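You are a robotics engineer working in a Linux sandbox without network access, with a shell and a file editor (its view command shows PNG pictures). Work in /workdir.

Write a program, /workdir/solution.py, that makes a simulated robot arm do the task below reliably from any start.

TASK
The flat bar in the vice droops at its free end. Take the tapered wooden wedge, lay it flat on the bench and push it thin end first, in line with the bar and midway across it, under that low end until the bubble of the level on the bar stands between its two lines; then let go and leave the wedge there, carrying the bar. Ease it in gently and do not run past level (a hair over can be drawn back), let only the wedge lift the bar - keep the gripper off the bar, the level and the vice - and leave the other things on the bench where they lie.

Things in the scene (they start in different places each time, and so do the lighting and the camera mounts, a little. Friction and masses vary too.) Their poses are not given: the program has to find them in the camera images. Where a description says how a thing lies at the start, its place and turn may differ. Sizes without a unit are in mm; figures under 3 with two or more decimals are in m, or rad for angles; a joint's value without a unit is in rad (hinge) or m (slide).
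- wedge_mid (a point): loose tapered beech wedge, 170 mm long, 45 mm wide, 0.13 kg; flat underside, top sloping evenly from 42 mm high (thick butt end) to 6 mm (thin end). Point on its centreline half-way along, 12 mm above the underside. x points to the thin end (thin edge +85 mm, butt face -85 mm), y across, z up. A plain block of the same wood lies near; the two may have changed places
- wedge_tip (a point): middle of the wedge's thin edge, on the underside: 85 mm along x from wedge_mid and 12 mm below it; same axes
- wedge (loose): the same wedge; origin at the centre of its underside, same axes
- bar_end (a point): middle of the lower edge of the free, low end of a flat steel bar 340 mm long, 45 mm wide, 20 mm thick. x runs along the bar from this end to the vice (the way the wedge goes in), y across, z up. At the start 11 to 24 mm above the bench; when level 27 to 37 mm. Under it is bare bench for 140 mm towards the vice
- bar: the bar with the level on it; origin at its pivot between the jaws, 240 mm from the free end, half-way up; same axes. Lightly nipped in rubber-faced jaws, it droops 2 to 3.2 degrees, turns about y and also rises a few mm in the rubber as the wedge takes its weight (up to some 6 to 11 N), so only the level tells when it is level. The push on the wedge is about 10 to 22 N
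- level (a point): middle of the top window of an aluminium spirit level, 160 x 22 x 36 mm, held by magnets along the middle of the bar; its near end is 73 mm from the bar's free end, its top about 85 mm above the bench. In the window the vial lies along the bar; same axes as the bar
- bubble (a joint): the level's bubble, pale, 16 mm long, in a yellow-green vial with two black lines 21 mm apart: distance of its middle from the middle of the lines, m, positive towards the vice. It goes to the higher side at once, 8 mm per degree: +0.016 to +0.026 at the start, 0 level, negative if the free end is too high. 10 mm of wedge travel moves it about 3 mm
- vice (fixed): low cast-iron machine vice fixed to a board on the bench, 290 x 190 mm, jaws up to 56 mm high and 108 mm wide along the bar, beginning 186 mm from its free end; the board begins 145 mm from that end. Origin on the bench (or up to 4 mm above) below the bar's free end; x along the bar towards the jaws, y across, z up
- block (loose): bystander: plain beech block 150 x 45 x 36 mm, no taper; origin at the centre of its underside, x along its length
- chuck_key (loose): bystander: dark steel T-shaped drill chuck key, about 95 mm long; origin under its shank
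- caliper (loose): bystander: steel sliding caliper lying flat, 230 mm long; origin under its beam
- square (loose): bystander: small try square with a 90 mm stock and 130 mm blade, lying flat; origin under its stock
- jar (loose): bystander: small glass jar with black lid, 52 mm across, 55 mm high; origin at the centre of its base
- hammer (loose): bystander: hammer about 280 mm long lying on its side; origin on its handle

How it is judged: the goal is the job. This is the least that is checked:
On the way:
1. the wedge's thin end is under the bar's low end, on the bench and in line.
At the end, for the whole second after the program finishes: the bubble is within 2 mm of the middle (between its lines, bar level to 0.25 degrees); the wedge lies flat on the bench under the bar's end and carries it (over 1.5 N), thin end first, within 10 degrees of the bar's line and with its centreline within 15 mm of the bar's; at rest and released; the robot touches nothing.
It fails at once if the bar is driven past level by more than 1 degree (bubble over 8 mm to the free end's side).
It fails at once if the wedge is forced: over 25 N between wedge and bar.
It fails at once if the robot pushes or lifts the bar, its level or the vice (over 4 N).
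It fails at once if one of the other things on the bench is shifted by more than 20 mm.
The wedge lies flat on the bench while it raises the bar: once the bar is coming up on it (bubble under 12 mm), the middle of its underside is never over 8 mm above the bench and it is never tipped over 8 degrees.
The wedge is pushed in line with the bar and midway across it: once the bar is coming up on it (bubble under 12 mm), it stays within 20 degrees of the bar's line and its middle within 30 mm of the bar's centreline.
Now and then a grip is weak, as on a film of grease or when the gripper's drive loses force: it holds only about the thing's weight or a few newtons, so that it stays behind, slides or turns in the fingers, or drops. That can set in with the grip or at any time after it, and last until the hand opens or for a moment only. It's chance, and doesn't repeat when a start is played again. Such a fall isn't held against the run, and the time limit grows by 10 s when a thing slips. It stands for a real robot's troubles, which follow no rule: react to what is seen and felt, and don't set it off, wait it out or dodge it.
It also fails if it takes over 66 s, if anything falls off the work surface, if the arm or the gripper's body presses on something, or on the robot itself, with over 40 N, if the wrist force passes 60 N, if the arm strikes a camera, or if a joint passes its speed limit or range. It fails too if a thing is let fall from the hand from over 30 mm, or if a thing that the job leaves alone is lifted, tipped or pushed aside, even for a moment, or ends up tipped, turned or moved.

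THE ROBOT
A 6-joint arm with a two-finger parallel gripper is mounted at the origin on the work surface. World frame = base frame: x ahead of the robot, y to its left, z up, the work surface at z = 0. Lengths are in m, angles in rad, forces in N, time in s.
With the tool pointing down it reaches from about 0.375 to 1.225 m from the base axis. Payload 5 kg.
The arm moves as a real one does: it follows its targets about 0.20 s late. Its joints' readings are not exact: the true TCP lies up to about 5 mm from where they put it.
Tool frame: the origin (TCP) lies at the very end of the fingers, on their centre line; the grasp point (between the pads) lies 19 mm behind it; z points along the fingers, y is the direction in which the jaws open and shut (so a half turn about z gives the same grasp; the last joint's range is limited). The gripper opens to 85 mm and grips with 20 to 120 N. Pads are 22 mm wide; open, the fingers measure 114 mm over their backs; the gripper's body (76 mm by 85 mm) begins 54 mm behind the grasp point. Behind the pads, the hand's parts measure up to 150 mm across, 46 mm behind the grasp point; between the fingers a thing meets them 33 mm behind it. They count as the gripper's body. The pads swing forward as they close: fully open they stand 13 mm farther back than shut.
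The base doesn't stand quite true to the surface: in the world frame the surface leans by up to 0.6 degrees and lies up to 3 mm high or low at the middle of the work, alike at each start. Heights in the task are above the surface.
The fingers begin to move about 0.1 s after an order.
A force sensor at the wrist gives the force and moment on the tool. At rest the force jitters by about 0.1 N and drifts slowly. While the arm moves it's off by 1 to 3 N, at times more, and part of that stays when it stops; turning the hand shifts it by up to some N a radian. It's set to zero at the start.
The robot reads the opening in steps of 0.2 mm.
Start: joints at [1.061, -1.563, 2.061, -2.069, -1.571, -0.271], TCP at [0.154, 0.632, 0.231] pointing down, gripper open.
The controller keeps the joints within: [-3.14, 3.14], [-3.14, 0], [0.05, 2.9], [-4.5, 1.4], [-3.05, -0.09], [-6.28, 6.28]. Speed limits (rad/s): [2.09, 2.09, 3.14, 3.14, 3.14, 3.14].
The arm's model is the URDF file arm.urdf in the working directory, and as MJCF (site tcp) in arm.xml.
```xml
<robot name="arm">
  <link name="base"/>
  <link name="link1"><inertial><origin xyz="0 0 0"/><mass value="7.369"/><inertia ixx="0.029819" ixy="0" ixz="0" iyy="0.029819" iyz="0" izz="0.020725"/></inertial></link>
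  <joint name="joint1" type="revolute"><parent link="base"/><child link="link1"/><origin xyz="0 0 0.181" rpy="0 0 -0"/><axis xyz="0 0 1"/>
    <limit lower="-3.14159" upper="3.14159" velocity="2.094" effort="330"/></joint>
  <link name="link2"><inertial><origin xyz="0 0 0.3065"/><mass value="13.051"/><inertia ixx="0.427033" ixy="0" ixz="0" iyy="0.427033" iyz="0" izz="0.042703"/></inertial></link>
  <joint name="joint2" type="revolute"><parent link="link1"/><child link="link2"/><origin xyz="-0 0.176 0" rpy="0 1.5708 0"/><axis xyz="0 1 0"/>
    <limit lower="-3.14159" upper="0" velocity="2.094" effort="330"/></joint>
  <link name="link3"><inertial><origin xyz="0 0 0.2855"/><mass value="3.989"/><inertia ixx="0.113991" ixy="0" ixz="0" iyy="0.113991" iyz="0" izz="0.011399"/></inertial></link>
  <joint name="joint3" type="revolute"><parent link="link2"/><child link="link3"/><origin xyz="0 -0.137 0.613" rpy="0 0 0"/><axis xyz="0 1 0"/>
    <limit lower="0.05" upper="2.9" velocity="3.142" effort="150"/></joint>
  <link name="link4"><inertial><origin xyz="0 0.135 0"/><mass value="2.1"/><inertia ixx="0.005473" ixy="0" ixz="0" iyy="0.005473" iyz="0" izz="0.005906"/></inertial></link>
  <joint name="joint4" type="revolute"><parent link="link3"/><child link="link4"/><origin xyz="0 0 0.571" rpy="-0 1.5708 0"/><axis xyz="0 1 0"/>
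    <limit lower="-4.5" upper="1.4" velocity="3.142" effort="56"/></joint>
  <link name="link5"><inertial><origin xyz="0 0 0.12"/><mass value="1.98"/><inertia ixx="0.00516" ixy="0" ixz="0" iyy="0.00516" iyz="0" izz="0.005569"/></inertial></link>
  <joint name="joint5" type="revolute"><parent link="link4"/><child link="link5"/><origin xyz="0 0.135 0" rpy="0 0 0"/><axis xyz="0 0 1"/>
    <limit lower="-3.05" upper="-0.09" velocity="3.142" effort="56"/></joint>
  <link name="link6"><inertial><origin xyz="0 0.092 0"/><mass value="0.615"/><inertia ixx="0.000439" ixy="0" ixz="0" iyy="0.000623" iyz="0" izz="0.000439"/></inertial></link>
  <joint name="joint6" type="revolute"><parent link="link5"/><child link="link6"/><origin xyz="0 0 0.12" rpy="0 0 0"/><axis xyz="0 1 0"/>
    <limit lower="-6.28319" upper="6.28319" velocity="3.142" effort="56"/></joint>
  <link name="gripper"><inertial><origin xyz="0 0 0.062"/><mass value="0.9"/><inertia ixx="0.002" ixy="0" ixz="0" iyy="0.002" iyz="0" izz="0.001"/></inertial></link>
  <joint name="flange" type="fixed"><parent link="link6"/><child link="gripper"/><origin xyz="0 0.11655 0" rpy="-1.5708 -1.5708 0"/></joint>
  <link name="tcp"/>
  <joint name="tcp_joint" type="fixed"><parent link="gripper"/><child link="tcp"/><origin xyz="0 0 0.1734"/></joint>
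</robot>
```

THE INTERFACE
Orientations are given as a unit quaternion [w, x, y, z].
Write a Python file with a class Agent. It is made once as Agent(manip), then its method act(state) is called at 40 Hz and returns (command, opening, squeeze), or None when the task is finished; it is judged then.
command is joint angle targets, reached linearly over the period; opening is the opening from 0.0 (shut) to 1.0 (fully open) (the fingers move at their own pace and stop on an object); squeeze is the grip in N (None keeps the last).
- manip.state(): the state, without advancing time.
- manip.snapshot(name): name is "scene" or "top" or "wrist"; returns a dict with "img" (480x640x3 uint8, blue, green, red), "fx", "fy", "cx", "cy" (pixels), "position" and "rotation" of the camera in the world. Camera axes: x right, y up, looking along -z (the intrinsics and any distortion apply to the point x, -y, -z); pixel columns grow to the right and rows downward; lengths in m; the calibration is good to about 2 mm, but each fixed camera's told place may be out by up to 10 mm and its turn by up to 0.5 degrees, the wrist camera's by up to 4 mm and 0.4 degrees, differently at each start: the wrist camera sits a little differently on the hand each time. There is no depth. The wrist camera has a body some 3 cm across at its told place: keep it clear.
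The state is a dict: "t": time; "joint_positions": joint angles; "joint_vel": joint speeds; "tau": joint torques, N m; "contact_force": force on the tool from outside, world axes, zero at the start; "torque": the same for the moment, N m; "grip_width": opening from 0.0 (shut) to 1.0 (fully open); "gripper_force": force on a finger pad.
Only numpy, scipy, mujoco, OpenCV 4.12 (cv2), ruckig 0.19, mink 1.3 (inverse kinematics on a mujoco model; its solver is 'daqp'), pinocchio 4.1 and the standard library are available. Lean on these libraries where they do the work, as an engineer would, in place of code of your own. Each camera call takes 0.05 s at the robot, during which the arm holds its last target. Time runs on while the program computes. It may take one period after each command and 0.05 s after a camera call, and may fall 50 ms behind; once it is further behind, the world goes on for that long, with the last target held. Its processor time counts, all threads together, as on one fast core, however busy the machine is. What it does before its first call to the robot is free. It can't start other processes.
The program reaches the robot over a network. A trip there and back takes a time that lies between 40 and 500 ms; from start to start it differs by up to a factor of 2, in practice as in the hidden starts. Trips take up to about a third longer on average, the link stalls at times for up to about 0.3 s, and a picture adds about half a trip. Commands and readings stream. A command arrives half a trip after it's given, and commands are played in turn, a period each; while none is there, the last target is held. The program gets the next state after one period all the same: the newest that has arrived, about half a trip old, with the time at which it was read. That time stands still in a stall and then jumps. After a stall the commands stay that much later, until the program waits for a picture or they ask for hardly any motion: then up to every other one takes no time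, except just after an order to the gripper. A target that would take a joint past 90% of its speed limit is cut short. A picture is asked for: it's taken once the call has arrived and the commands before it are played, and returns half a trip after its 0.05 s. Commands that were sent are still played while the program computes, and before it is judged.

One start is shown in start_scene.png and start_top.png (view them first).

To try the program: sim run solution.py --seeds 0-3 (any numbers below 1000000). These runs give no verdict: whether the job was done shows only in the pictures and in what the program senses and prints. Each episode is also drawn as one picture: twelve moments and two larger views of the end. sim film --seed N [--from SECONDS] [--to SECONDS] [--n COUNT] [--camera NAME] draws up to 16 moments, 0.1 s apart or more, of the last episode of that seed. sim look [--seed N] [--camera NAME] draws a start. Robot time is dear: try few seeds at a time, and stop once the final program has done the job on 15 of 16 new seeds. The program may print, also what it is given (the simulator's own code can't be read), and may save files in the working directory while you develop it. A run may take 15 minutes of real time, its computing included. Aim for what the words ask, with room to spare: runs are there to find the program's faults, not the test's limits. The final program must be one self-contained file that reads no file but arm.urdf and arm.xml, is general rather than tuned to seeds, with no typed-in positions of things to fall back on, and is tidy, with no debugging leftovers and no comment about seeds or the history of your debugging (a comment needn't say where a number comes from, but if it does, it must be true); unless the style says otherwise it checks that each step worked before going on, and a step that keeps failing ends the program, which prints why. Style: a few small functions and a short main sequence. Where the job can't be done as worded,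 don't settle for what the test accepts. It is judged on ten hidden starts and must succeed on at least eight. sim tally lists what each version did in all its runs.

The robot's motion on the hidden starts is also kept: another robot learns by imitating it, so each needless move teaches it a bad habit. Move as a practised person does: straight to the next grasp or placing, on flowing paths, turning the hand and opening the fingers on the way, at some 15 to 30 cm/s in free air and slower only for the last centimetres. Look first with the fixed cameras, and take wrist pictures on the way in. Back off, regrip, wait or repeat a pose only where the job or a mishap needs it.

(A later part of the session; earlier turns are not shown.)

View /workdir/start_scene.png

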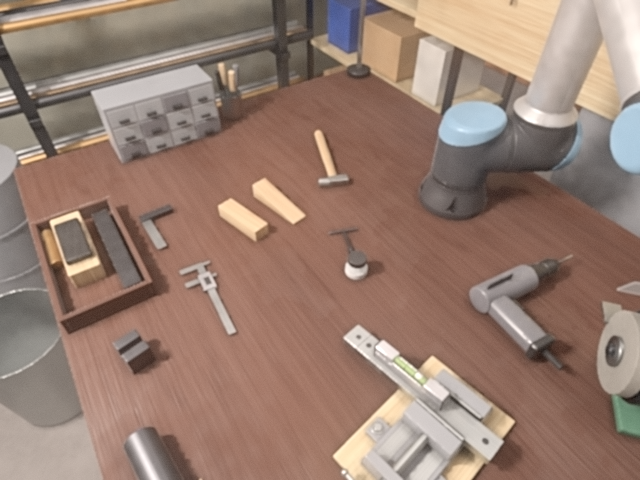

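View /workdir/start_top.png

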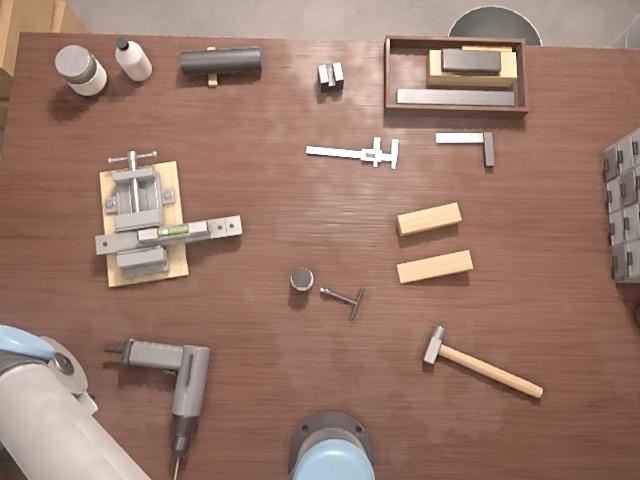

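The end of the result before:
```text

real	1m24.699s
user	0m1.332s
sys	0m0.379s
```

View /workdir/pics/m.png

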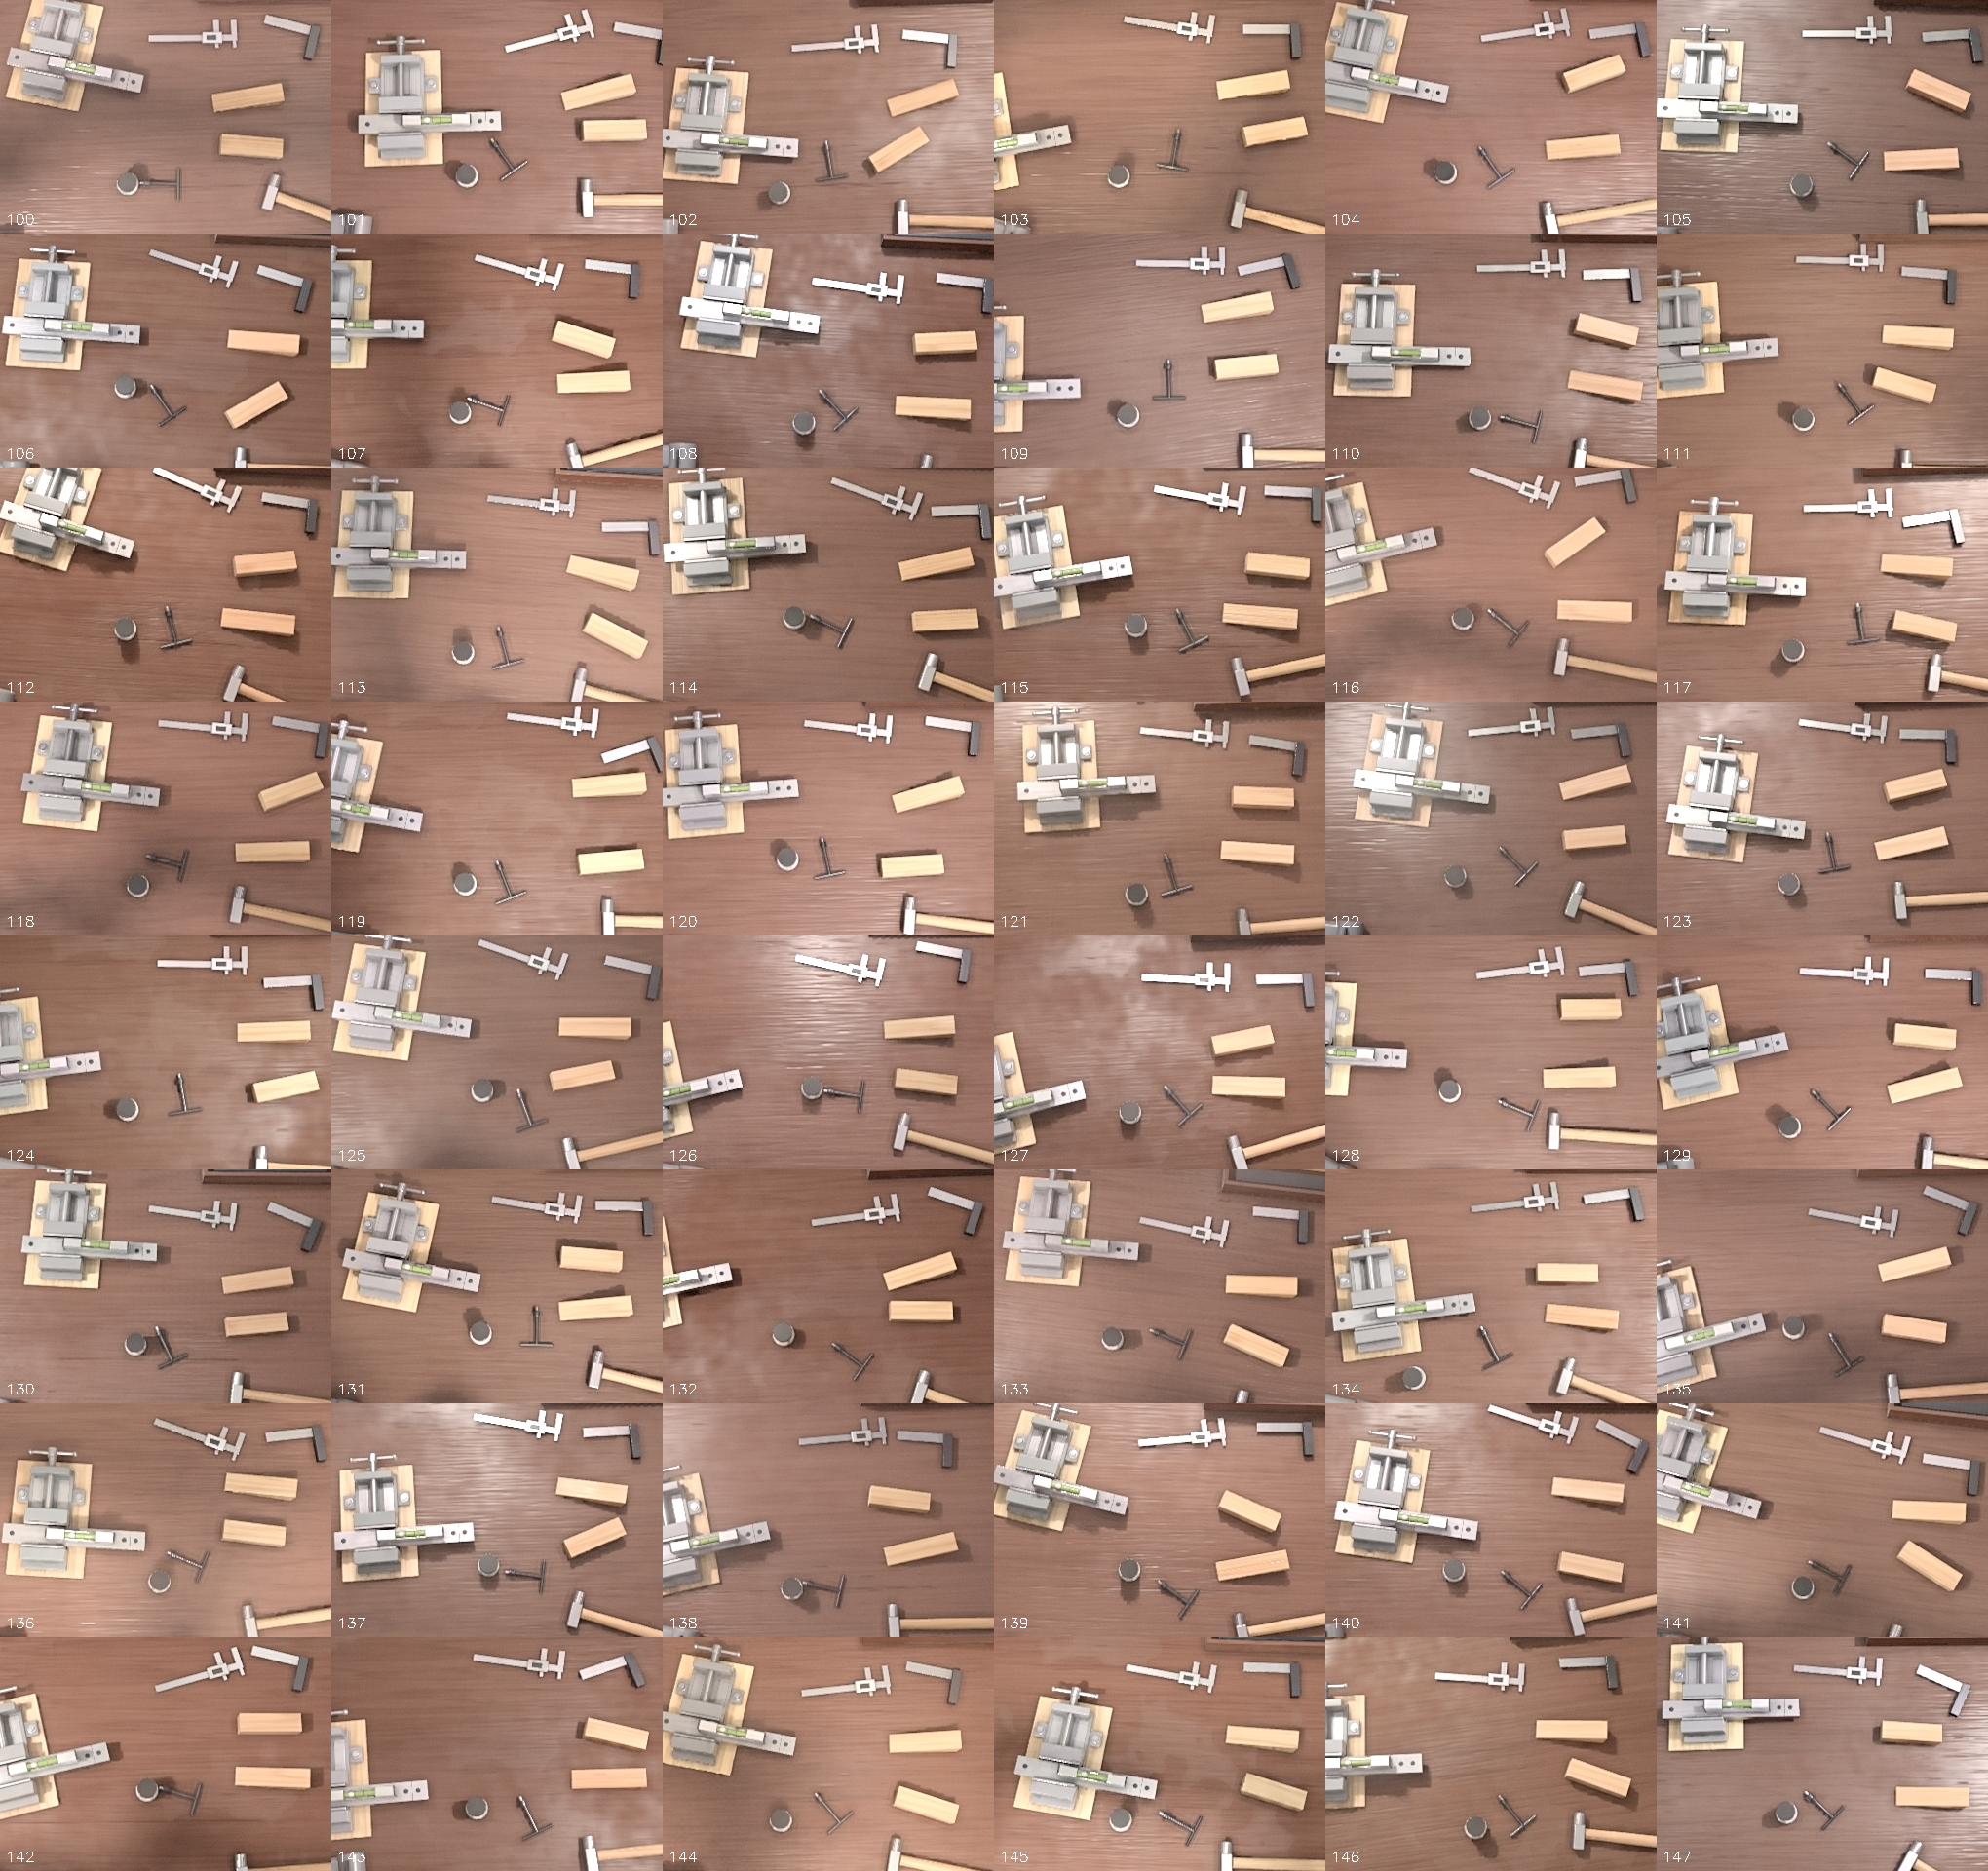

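```bash
cd /workdir; cat > f.py <<'E'
import cv2,numpy as np
rows=[]
for s in (126,135,108,122,132,123):
    im=cv2.imread(f'looks/top_{s}.png'); f=im.astype(np.float32); b,g,r=cv2.split(f)
    yel=(g-b)
    red=(r-g)/(r+g+10)
    r8=np.clip(red*800,0,255).astype(np.uint8); bg=cv2.medianBlur(r8,61).astype(np.float32)
    rel=red*800/np.maximum(bg,1)
    t=[im]+[cv2.cvtColor(np.clip(x,0,255).astype(np.uint8),8) for x in (yel*4,rel*160)]
    rows.append(np.hstack([cv2.resize(x[110:350,80:510],None,fx=1.5,fy=1.5) for x in t]))
cv2.imwrite('pics/m.png',np.vstack(rows))
E
python f.py
```

View /workdir/pics/m.png

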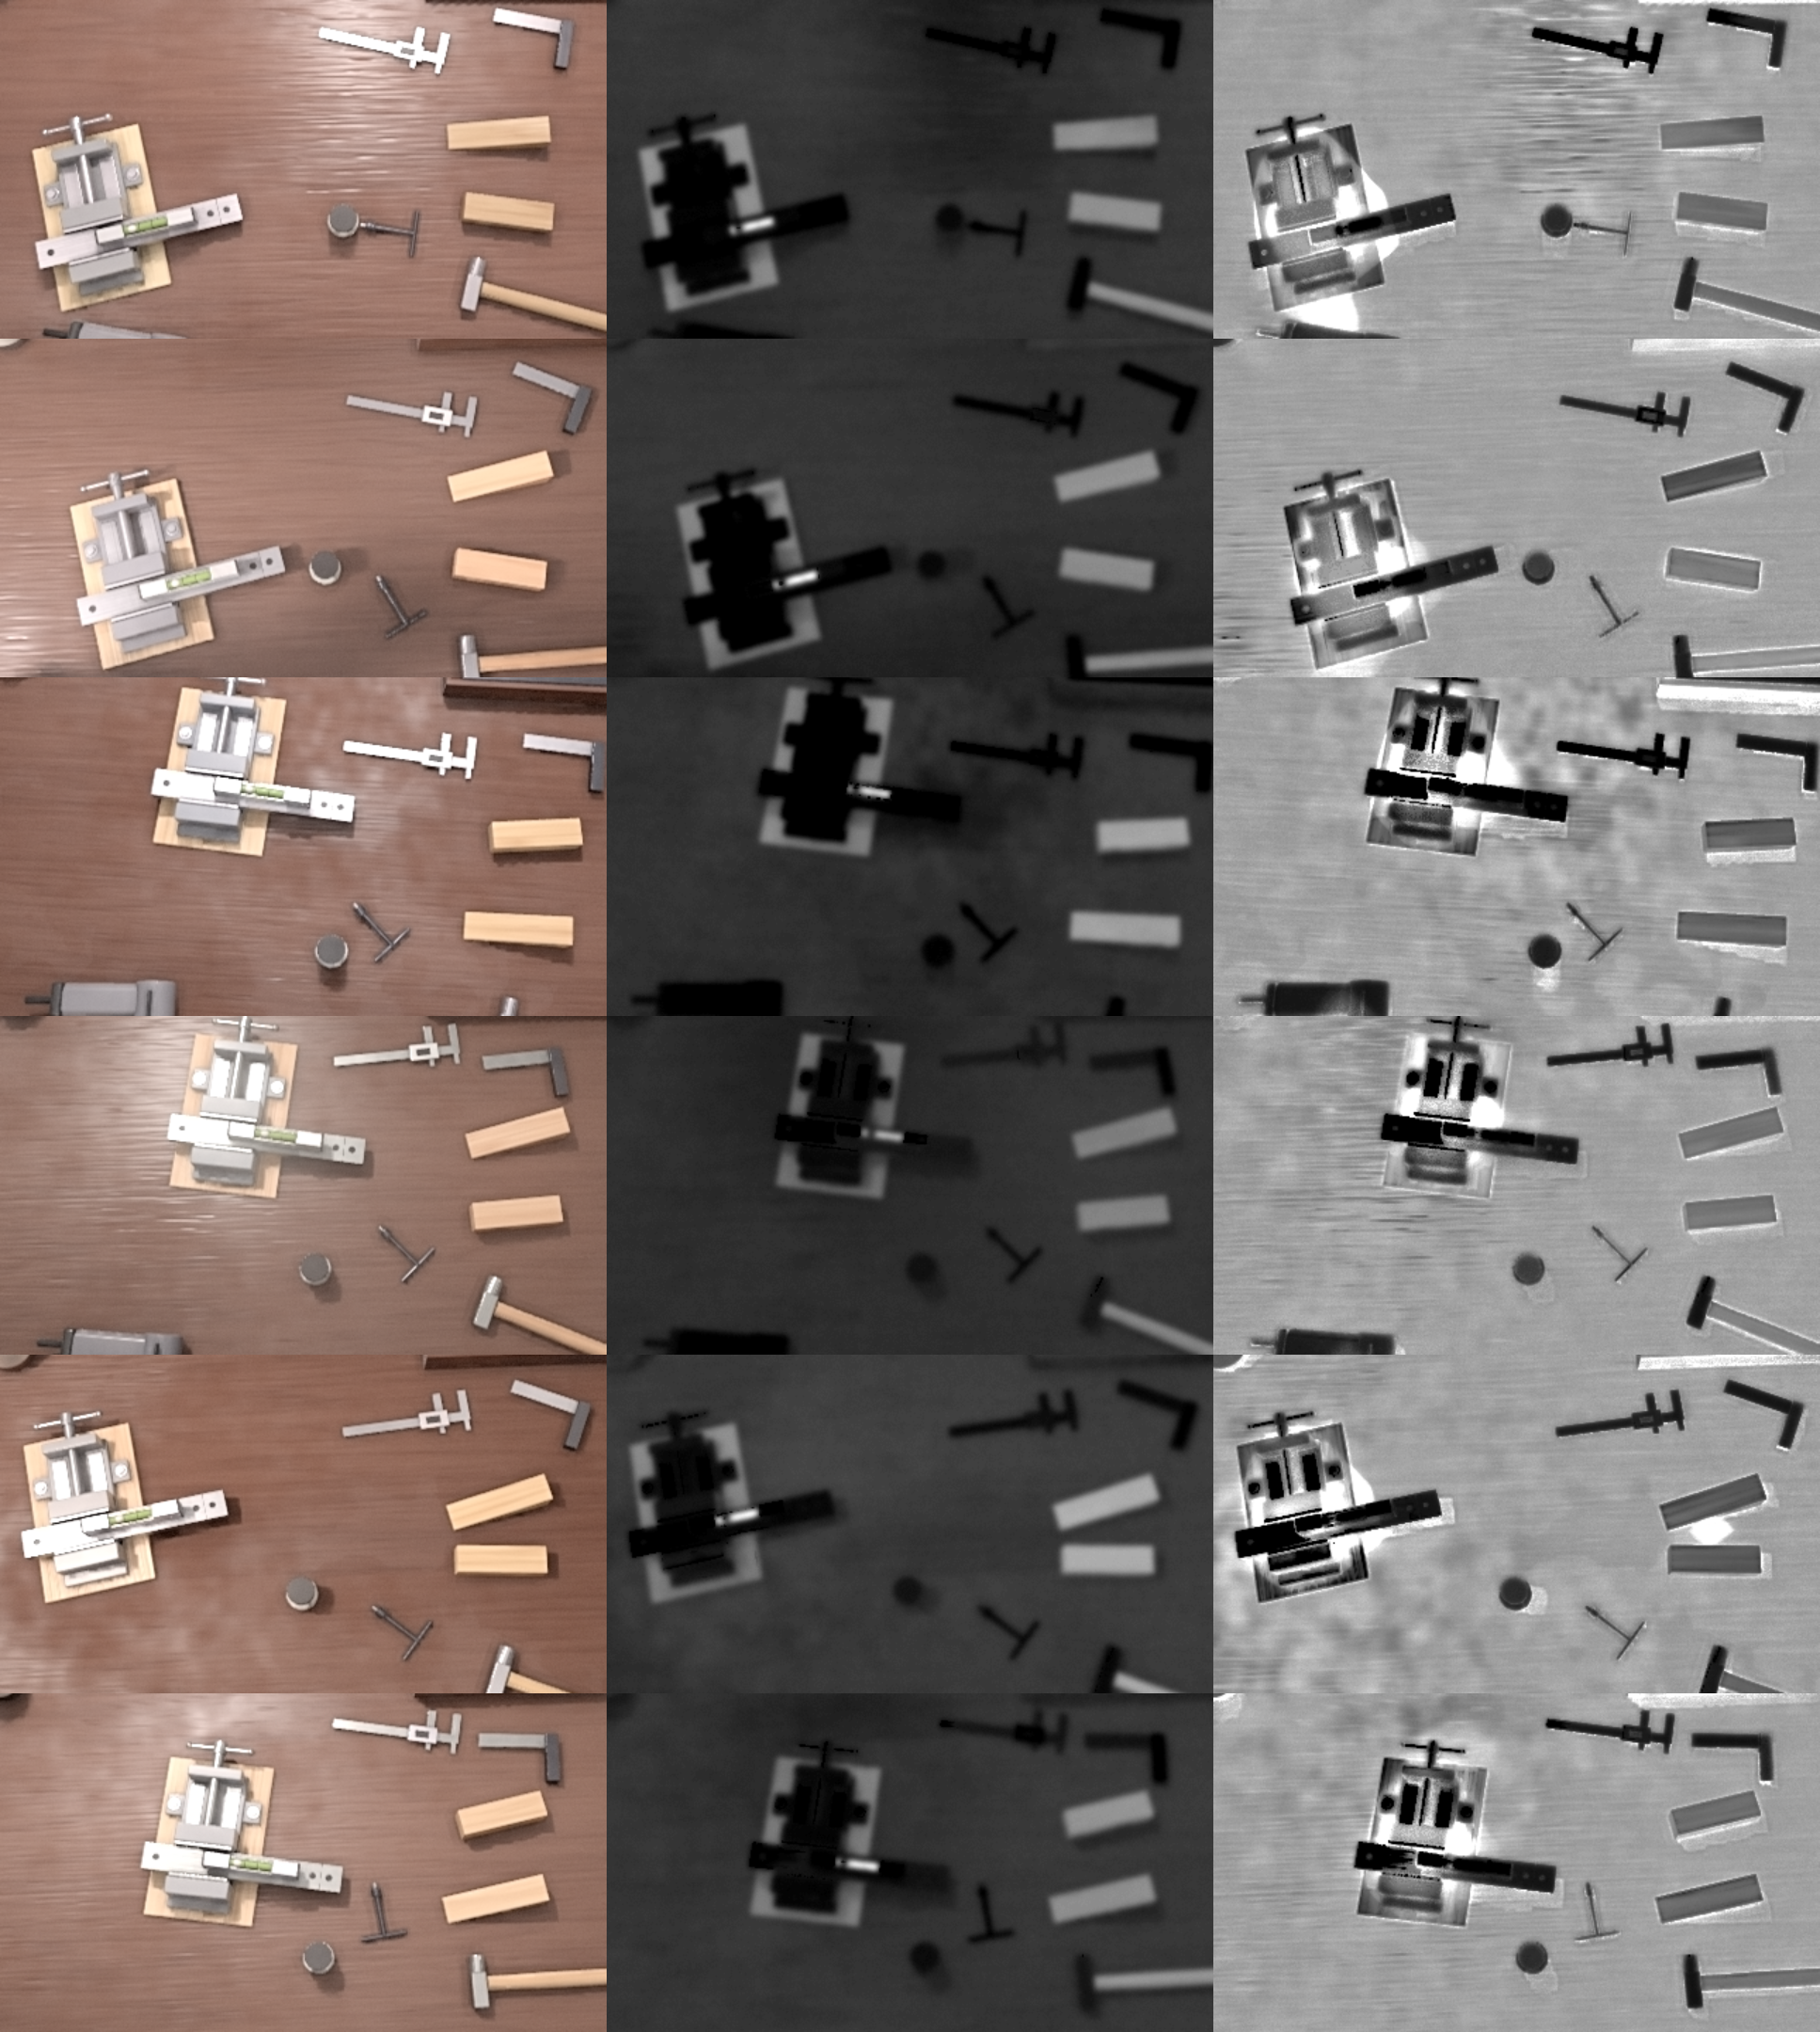

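```bash
cd /workdir; cat > vis.py <<'E'
import cv2
import numpy as np
from scipy.ndimage import map_coordinates
from scipy.optimize import least_squares
from scipy.spatial.transform import Rotation

def prism(x0, x1, width, z0, top0, top1):
    return np.array([[x, y, z] for x, top in ((x0, top0), (x1, top1))
                     for y in (-width / 2, width / 2) for z in (z0, top)])

WEDGE = prism(0, 0.170, 0.045, 0, 0.042, 0.006)
BLOCK = prism(0, 0.150, 0.045, 0, 0.036, 0.036)
BAR_END = prism(0, 0.140, 0.045, 0.017, 0.037, 0.043)
VIAL = np.array([0.153, 0, 0.077])

def place(points, pose):
    return Rotation.from_euler('z', pose[3]).apply(points) + pose[:3]

class View:
    def __init__(self, shot):
        self.blue, self.green, self.red = cv2.split(shot['img'].astype(np.float32))
        self.eye = np.array(shot['position'])
        self.axes = Rotation.from_quat(shot['rotation'], scalar_first=True).as_matrix() * [1, -1, -1]
        self.focal = np.array([shot['fx'], shot['fy']])
        self.centre = np.array([shot['cx'], shot['cy']])
    def project(self, points):
        local = (points - self.eye) @ self.axes
        return local[..., :2] / local[..., 2:] * self.focal + self.centre
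    def onto(self, pixels, z):
        flat = (np.atleast_2d(pixels) - self.centre) / self.focal
        rays = np.c_[flat, np.ones(len(flat))] @ self.axes.T
        return self.eye + rays * (z - self.eye[2]) / rays[:, 2:]

def outlines(mask, min_area):
    found = cv2.findContours(mask.astype(np.uint8), cv2.RETR_EXTERNAL, cv2.CHAIN_APPROX_NONE)[0]
    return [c[:, 0].astype(float) for c in found if cv2.contourArea(c) > min_area]

def outside(view, corners, pixels):
    flat = view.project(corners)
    hull = flat[cv2.convexHull(flat.astype(np.float32), returnPoints=False)[:, 0]]
    edge = np.roll(hull, -1, 0) - hull
    normal = edge[:, ::-1] * [1, -1] / np.linalg.norm(edge, axis=1, keepdims=True)
    return (pixels @ normal.T - (hull * normal).sum(1)).max(1)

def fit(view, shape, pixels, guess, free=(0,1,3)):
    free=list(free)
    def pose(v):
        p=np.array(guess,float); p[free]=v; return p
    r = least_squares(lambda v: outside(view, place(shape, pose(v)), pixels)+0.5, np.array(guess)[free], loss='soft_l1', x_scale=np.array([.01,.01,.01,.1])[free], max_nfev=20)
    return pose(r.x), np.sqrt(np.mean(r.fun**2))

def wood_mask(view):
    yellow = view.green - view.blue
    return yellow > np.median(yellow[::4,::4]) + 13
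E
cat > t1.py <<'E'
from vis import *
import pickle,glob,time
np.set_printoptions(precision=4,suppress=True,linewidth=200)
for f in sorted(glob.glob('data/cap_*')):
    c=pickle.load(open(f,'rb')); print(f)
    for cam in('top','scene'):
        v=View(c[cam]); m=wood_mask(v)
        for o in outlines(m,300):
            p=v.onto(o,0.015)[:,:2]
            (cx,cy),(a,b),ang=cv2.minAreaRect(p.astype(np.float32))
            if a<b: a,b,ang=b,a,ang+90
            if not(.13<a<.24 and .035<b<.09 and .3<cx<.75 and cy<0): continue
            ang=np.radians(ang)%np.pi; res=[]
            for sh,an in((WEDGE,ang),(WEDGE,ang+np.pi),(BLOCK,ang)):
                L=sh[:,0].max()/2
                res.append(fit(v,sh,o,[cx-L*np.cos(an),cy-L*np.sin(an),0,an]))
            k=np.argmin([r[1] for r in res])
            y=(v.green-v.blue); mk=cv2.fillPoly(np.zeros(m.shape,np.uint8),[o.astype(np.int32)],1)>0
            print('  ',cam,'WRB'[k],res[k][0],np.array([r[1] for r in res]),np.median(y),np.median(y[mk]))
E
python t1.py
```

```text
data/cap_00.pkl
   top B [ 0.4261 -0.3112  0.      1.3114] [1.9084 1.687  0.4504] 13.0 44.0
   top W [ 0.5498 -0.3082  0.      1.5978] [0.3477 1.2387 2.0991] 13.0 42.0
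   scene W [ 0.563  -0.3121  0.      1.5833] [0.4312 3.0529 1.9376] 11.0 39.0
   scene B [ 0.4428 -0.3145  0.      1.3208] [1.8072 1.2835 0.4313] 11.0 39.0
data/cap_01.pkl
   top W [ 0.4549 -0.3293  0.      1.6029] [1.3493 1.4386 2.1826] 15.0 34.0
   top B [ 0.6475 -0.285   0.      1.7941] [2.3469 1.6218 1.2994] 15.0 36.0
   scene R [ 0.5966 -0.1463  0.      4.8442] [2.6009 1.4381 2.0654] 12.0 32.0
   scene W [ 0.4296 -0.335   0.      1.5339] [1.5425 2.4382 2.149 ] 12.0 30.0
data/cap_02.pkl
   top W [ 0.4401 -0.3419  0.      1.6924] [0.385  1.1816 2.1232] 13.0 38.0
   top B [ 0.5879 -0.3168  0.      1.6206] [2.242  1.3712 0.9207] 13.0 38.0
   scene B [ 0.5841 -0.3059  0.      1.603 ] [2.0362 0.9504 0.6927] 17.0 40.0
   scene W [ 0.441  -0.3304  0.      1.6806] [0.3739 2.9126 1.966 ] 17.0 40.0
data/cap_03.pkl
   top B [ 0.4966 -0.3434  0.      1.8321] [1.944  0.9498 0.4473] 12.0 40.0
   top W [ 0.5843 -0.3312  0.      1.4621] [0.5005 1.5465 2.441 ] 12.0 40.0
   scene W [ 0.57   -0.3092  0.      1.4459] [0.5508 2.5521 1.4952] 15.0 40.0
   scene R [ 0.4512 -0.1808  0.      4.8818] [1.7554 0.9515 0.9899] 15.0 37.0
data/cap_04.pkl
   top W [ 0.4033 -0.3344  0.      1.3438] [0.6387 1.1403 2.1276] 14.0 38.0
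   top B [ 0.5906 -0.3406  0.      1.5901] [2.3185 1.4516 0.9553] 14.0 38.0
   scene B [ 0.5932 -0.3478  0.      1.5743] [1.807  1.2458 0.9553] 14.0 37.0
   scene W [ 0.4074 -0.3424  0.      1.336 ] [0.4559 2.769  1.6525] 14.0 36.0
data/cap_05.pkl
   top W [ 0.4305 -0.3184  0.      1.7489] [0.3437 1.1171 2.0993] 14.0 41.0
   top B [ 0.5987 -0.2779  0.      1.5229] [1.8743 1.6627 0.4128] 14.0 40.0
   scene R [ 0.6072 -0.1512  0.      4.6643] [2.3123 0.6722 1.3112] 9.0 34.0
   scene W [ 0.4311 -0.3274  0.      1.7431] [0.73   3.2222 2.3172] 9.0 33.0
data/cap_06.pkl
   top B [ 0.4291 -0.3414  0.      1.3637] [2.3291 1.8878 1.2101] 13.0 36.0
   top W [ 0.5897 -0.3426  0.      1.7349] [0.9931 1.5453 2.3546] 13.0 35.0
   scene W [ 0.5768 -0.3349  0.      1.7141] [0.373  2.9527 1.8314] 15.0 38.0
   scene B [ 0.4146 -0.3328  0.      1.322 ] [1.8793 0.8903 0.5755] 15.0 37.0
data/cap_07.pkl
   top B [ 0.4133 -0.3274  0.      1.3398] [2.1797 1.6845 0.624 ] 14.0 38.0
   top W [ 0.5675 -0.3559  0.      1.6682] [0.3516 1.3754 2.177 ] 14.0 38.0
   scene W [ 0.5734 -0.3524  0.      1.6508] [0.5801 3.297  2.1894] 11.0 36.0
   scene B [ 0.4203 -0.3312  0.      1.3511] [2.0633 0.9234 0.8349] 11.0 36.0
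data/cap_08.pkl
   top W [ 0.4095 -0.342   0.      1.3766] [0.6548 1.1594 2.1026] 15.0 38.0
   top B [ 0.5531 -0.3125  0.      1.5097] [2.2655 1.6777 0.958 ] 15.0 38.0
   scene R [ 0.5644 -0.1797  0.      4.6056] [2.3652 0.8863 1.931 ] 11.0 34.0
   scene W [ 0.4122 -0.3395  0.      1.3394] [0.8421 2.3197 1.3644] 11.0 29.0
data/cap_09.pkl
   top B [ 0.408  -0.3313  0.      1.0277] [1.8528 1.6963 0.7899] 15.0 40.0
   top W [ 0.5618 -0.3291  0.      1.3293] [0.4537 1.3038 2.1839] 15.0 40.0
   scene W [ 0.5492 -0.3201  0.      1.3307] [0.5212 2.4927 1.3079] 13.0 35.0
   scene B [ 0.3979 -0.3255  0.      1.0461] [1.7407 0.8173 0.7254] 13.0 35.0
data/cap_10.pkl
   top W [ 0.456  -0.3498  0.      1.7982] [0.4149 1.3923 2.2395] 16.0 45.0
   top B [ 0.5597 -0.3683  0.      1.7822] [1.8014 1.3577 0.4579] 16.0 44.0
   scene B [ 0.5645 -0.378   0.      1.788 ] [1.8296 1.1248 0.8294] 9.0 35.0
   scene W [ 0.464  -0.3559  0.      1.8095] [0.5934 3.5044 2.3181] 9.0 34.0
data/cap_11.pkl
   top B [ 0.4098 -0.3201  0.      1.6937] [1.9444 1.3456 0.3703] 10.0 39.0
   top W [ 0.5636 -0.3438  0.      1.6406] [0.4534 1.2121 2.0697] 10.0 37.0
   scene W [ 0.5625 -0.3353  0.      1.6201] [0.4345 2.9605 1.8963] 10.0 36.0
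   scene B [ 0.4091 -0.3113  0.      1.6848] [1.7465 1.3126 0.8093] 10.0 35.0
```

```bash
cd /workdir; cat > occ.py <<'E'
import numpy as np,mujoco
from scipy.optimize import least_squares
from scipy.spatial.transform import Rotation as R
m=mujoco.MjModel.from_xml_path('arm.xml');d=mujoco.MjData(m)
def ik(p,Rm):
    def f(q):
        d.qpos[:]=q;mujoco.mj_kinematics(m,d)
        return np.r_[d.site_xpos[0]-p,R.from_matrix(d.site_xmat[0].reshape(3,3)@Rm.T).as_rotvec()]
    q=least_squares(f,[0,-1.5,2.2,-2.2,-1.57,-1.5]).x;f(q);return q
def seg(a,b,c,e):
    t=np.linspace(0,1,60)[:,None];return np.linalg.norm((a+t*(b-a))[:,None]-(c+t*(e-c))[None],axis=2).min()
eye=np.array([.235,.03,1.2])
for tilt in(0,15,25):
  print('tilt',tilt)
  for ex,ey,yaw in[(.48,.22,1.85),(.48,.22,1.57),(.55,.22,1.3),(.65,.2,1.57),(.5,0,1.57),(.65,-.03,1.25),(.62,0,1.85),(.55,.1,1.57)]:
    t=np.radians(tilt);u=np.array([np.cos(yaw),np.sin(yaw),0])
    Rm=R.from_euler('z',yaw).as_matrix()@np.array([[np.cos(t),0,np.sin(t)],[0,-1,0],[np.sin(t),0,-np.cos(t)]])
    e=np.array([ex,ey,0]);q=ik(e-.02*u+[0,0,.018],Rm);v=e+.118*u+[0,0,.08]
    P=d.xpos;Y=d.xmat[2].reshape(3,3)[:,1]
    caps=dict(up=(P[2],P[3]+.137*Y,.07),elb=(P[3]-.06*Y,P[3]+.19*Y,.075),fore=(P[3],P[4],.05),w1=(P[4]-.04*Y,P[5],.05),w2=(P[5],P[6],.05),w3=(P[6],P[7],.05))
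    print(ex,ey,yaw,{k:int(1000*(seg(a,b,eye,v)-r)) for k,(a,b,r) in caps.items()},q.round(2))
E
python occ.py
```

```text
tilt 0
0.48 0.22 1.85 {'up': 183, 'elb': 170, 'fore': 141, 'w1': 32, 'w2': 22, 'w3': 57} [ 0.05 -1.46  2.46 -2.58 -1.57 -1.8 ]
0.48 0.22 1.57 {'up': 197, 'elb': 185, 'fore': 156, 'w1': 51, 'w2': 25, 'w3': 40} [ 0.05 -1.46  2.47 -2.58 -1.57 -1.52]
0.55 0.22 1.3 {'up': 181, 'elb': 166, 'fore': 154, 'w1': 56, 'w2': 20, 'w3': 28} [ 0.05 -1.38  2.36 -2.55 -1.57 -1.25]
0.65 0.2 1.57 {'up': 133, 'elb': 121, 'fore': 133, 'w1': 33, 'w2': 27, 'w3': 63} [ 0.01 -1.26  2.18 -2.5  -1.57 -1.56]
0.5 0 1.57 {'up': 161, 'elb': 156, 'fore': 164, 'w1': 41, 'w2': 39, 'w3': 80} [-0.4  -1.49  2.51 -2.58 -1.57 -1.97]
0.65 -0.03 1.25 {'up': 117, 'elb': 112, 'fore': 160, 'w1': 48, 'w2': 45, 'w3': 75} [-0.35 -1.29  2.24 -2.52 -1.57 -1.6 ]
0.62 0 1.85 {'up': 103, 'elb': 98, 'fore': 133, 'w1': 28, 'w2': 28, 'w3': 93} [-0.31 -1.32  2.28 -2.53 -1.57 -2.16]
0.55 0.1 1.57 {'up': 157, 'elb': 150, 'fore': 155, 'w1': 42, 'w2': 35, 'w3': 68} [-0.17 -1.41  2.41 -2.56 -1.57 -1.74]
tilt 15
0.48 0.22 1.85 {'up': 161, 'elb': 155, 'fore': 169, 'w1': 77, 'w2': 77, 'w3': 111} [-0.09 -1.46  2.47 -2.48 -1.33 -1.95]
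0.48 0.22 1.57 {'up': 181, 'elb': 176, 'fore': 195, 'w1': 98, 'w2': 90, 'w3': 101} [-0.1  -1.49  2.52 -2.58 -1.31 -1.68]
0.55 0.22 1.3 {'up': 167, 'elb': 161, 'fore': 198, 'w1': 113, 'w2': 89, 'w3': 92} [-0.09 -1.4   2.44 -2.66 -1.31 -1.38]
0.65 0.2 1.57 {'up': 115, 'elb': 110, 'fore': 164, 'w1': 90, 'w2': 90, 'w3': 108} [-0.11 -1.27  2.22 -2.49 -1.31 -1.68]
0.5 0 1.57 {'up': 137, 'elb': 128, 'fore': 189, 'w1': 90, 'w2': 90, 'w3': 126} [-0.54 -1.49  2.49 -2.43 -1.35 -2.12]
0.65 -0.03 1.25 {'up': 104, 'elb': 94, 'fore': 190, 'w1': 106, 'w2': 106, 'w3': 118} [-0.47 -1.3   2.27 -2.5  -1.31 -1.73]
0.62 0 1.85 {'up': 77, 'elb': 71, 'fore': 150, 'w1': 92, 'w2': 92, 'w3': 137} [-0.41 -1.3   2.22 -2.32 -1.37 -2.28]
0.55 0.1 1.57 {'up': 137, 'elb': 132, 'fore': 185, 'w1': 92, 'w2': 92, 'w3': 117} [-0.31 -1.42  2.42 -2.48 -1.32 -1.89]
tilt 25
0.48 0.22 1.85 {'up': 134, 'elb': 129, 'fore': 179, 'w1': 112, 'w2': 112, 'w3': 140} [-0.18 -1.45  2.46 -2.38 -1.18 -2.07]
0.48 0.22 1.57 {'up': 159, 'elb': 153, 'fore': 209, 'w1': 131, 'w2': 130, 'w3': 131} [-0.21 -1.48  2.54 -2.54 -1.14 -1.8 ]
0.55 0.22 1.3 {'up': 146, 'elb': 141, 'fore': 208, 'w1': 151, 'w2': 136, 'w3': 122} [-0.18 -1.39  2.49 -2.71 -1.14 -1.47]
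0.65 0.2 1.57 {'up': 97, 'elb': 91, 'fore': 173, 'w1': 130, 'w2': 130, 'w3': 137} [-0.18 -1.26  2.23 -2.46 -1.14 -1.77]
0.5 0 1.57 {'up': 110, 'elb': 94, 'fore': 196, 'w1': 128, 'w2': 128, 'w3': 154} [-0.62 -1.47  2.46 -2.3  -1.22 -2.24]
0.65 -0.03 1.25 {'up': 90, 'elb': 71, 'fore': 197, 'w1': 145, 'w2': 145, 'w3': 147} [-0.55 -1.29  2.28 -2.45 -1.15 -1.82]
0.62 0 1.85 {'up': 53, 'elb': 42, 'fore': 156, 'w1': 136, 'w2': 136, 'w3': 164} [-0.47 -1.27  2.17 -2.17 -1.26 -2.37]
0.55 0.1 1.57 {'up': 115, 'elb': 105, 'fore': 194, 'w1': 128, 'w2': 128, 'w3': 145} [-0.4  -1.4   2.41 -2.4  -1.17 -2.  ]
```

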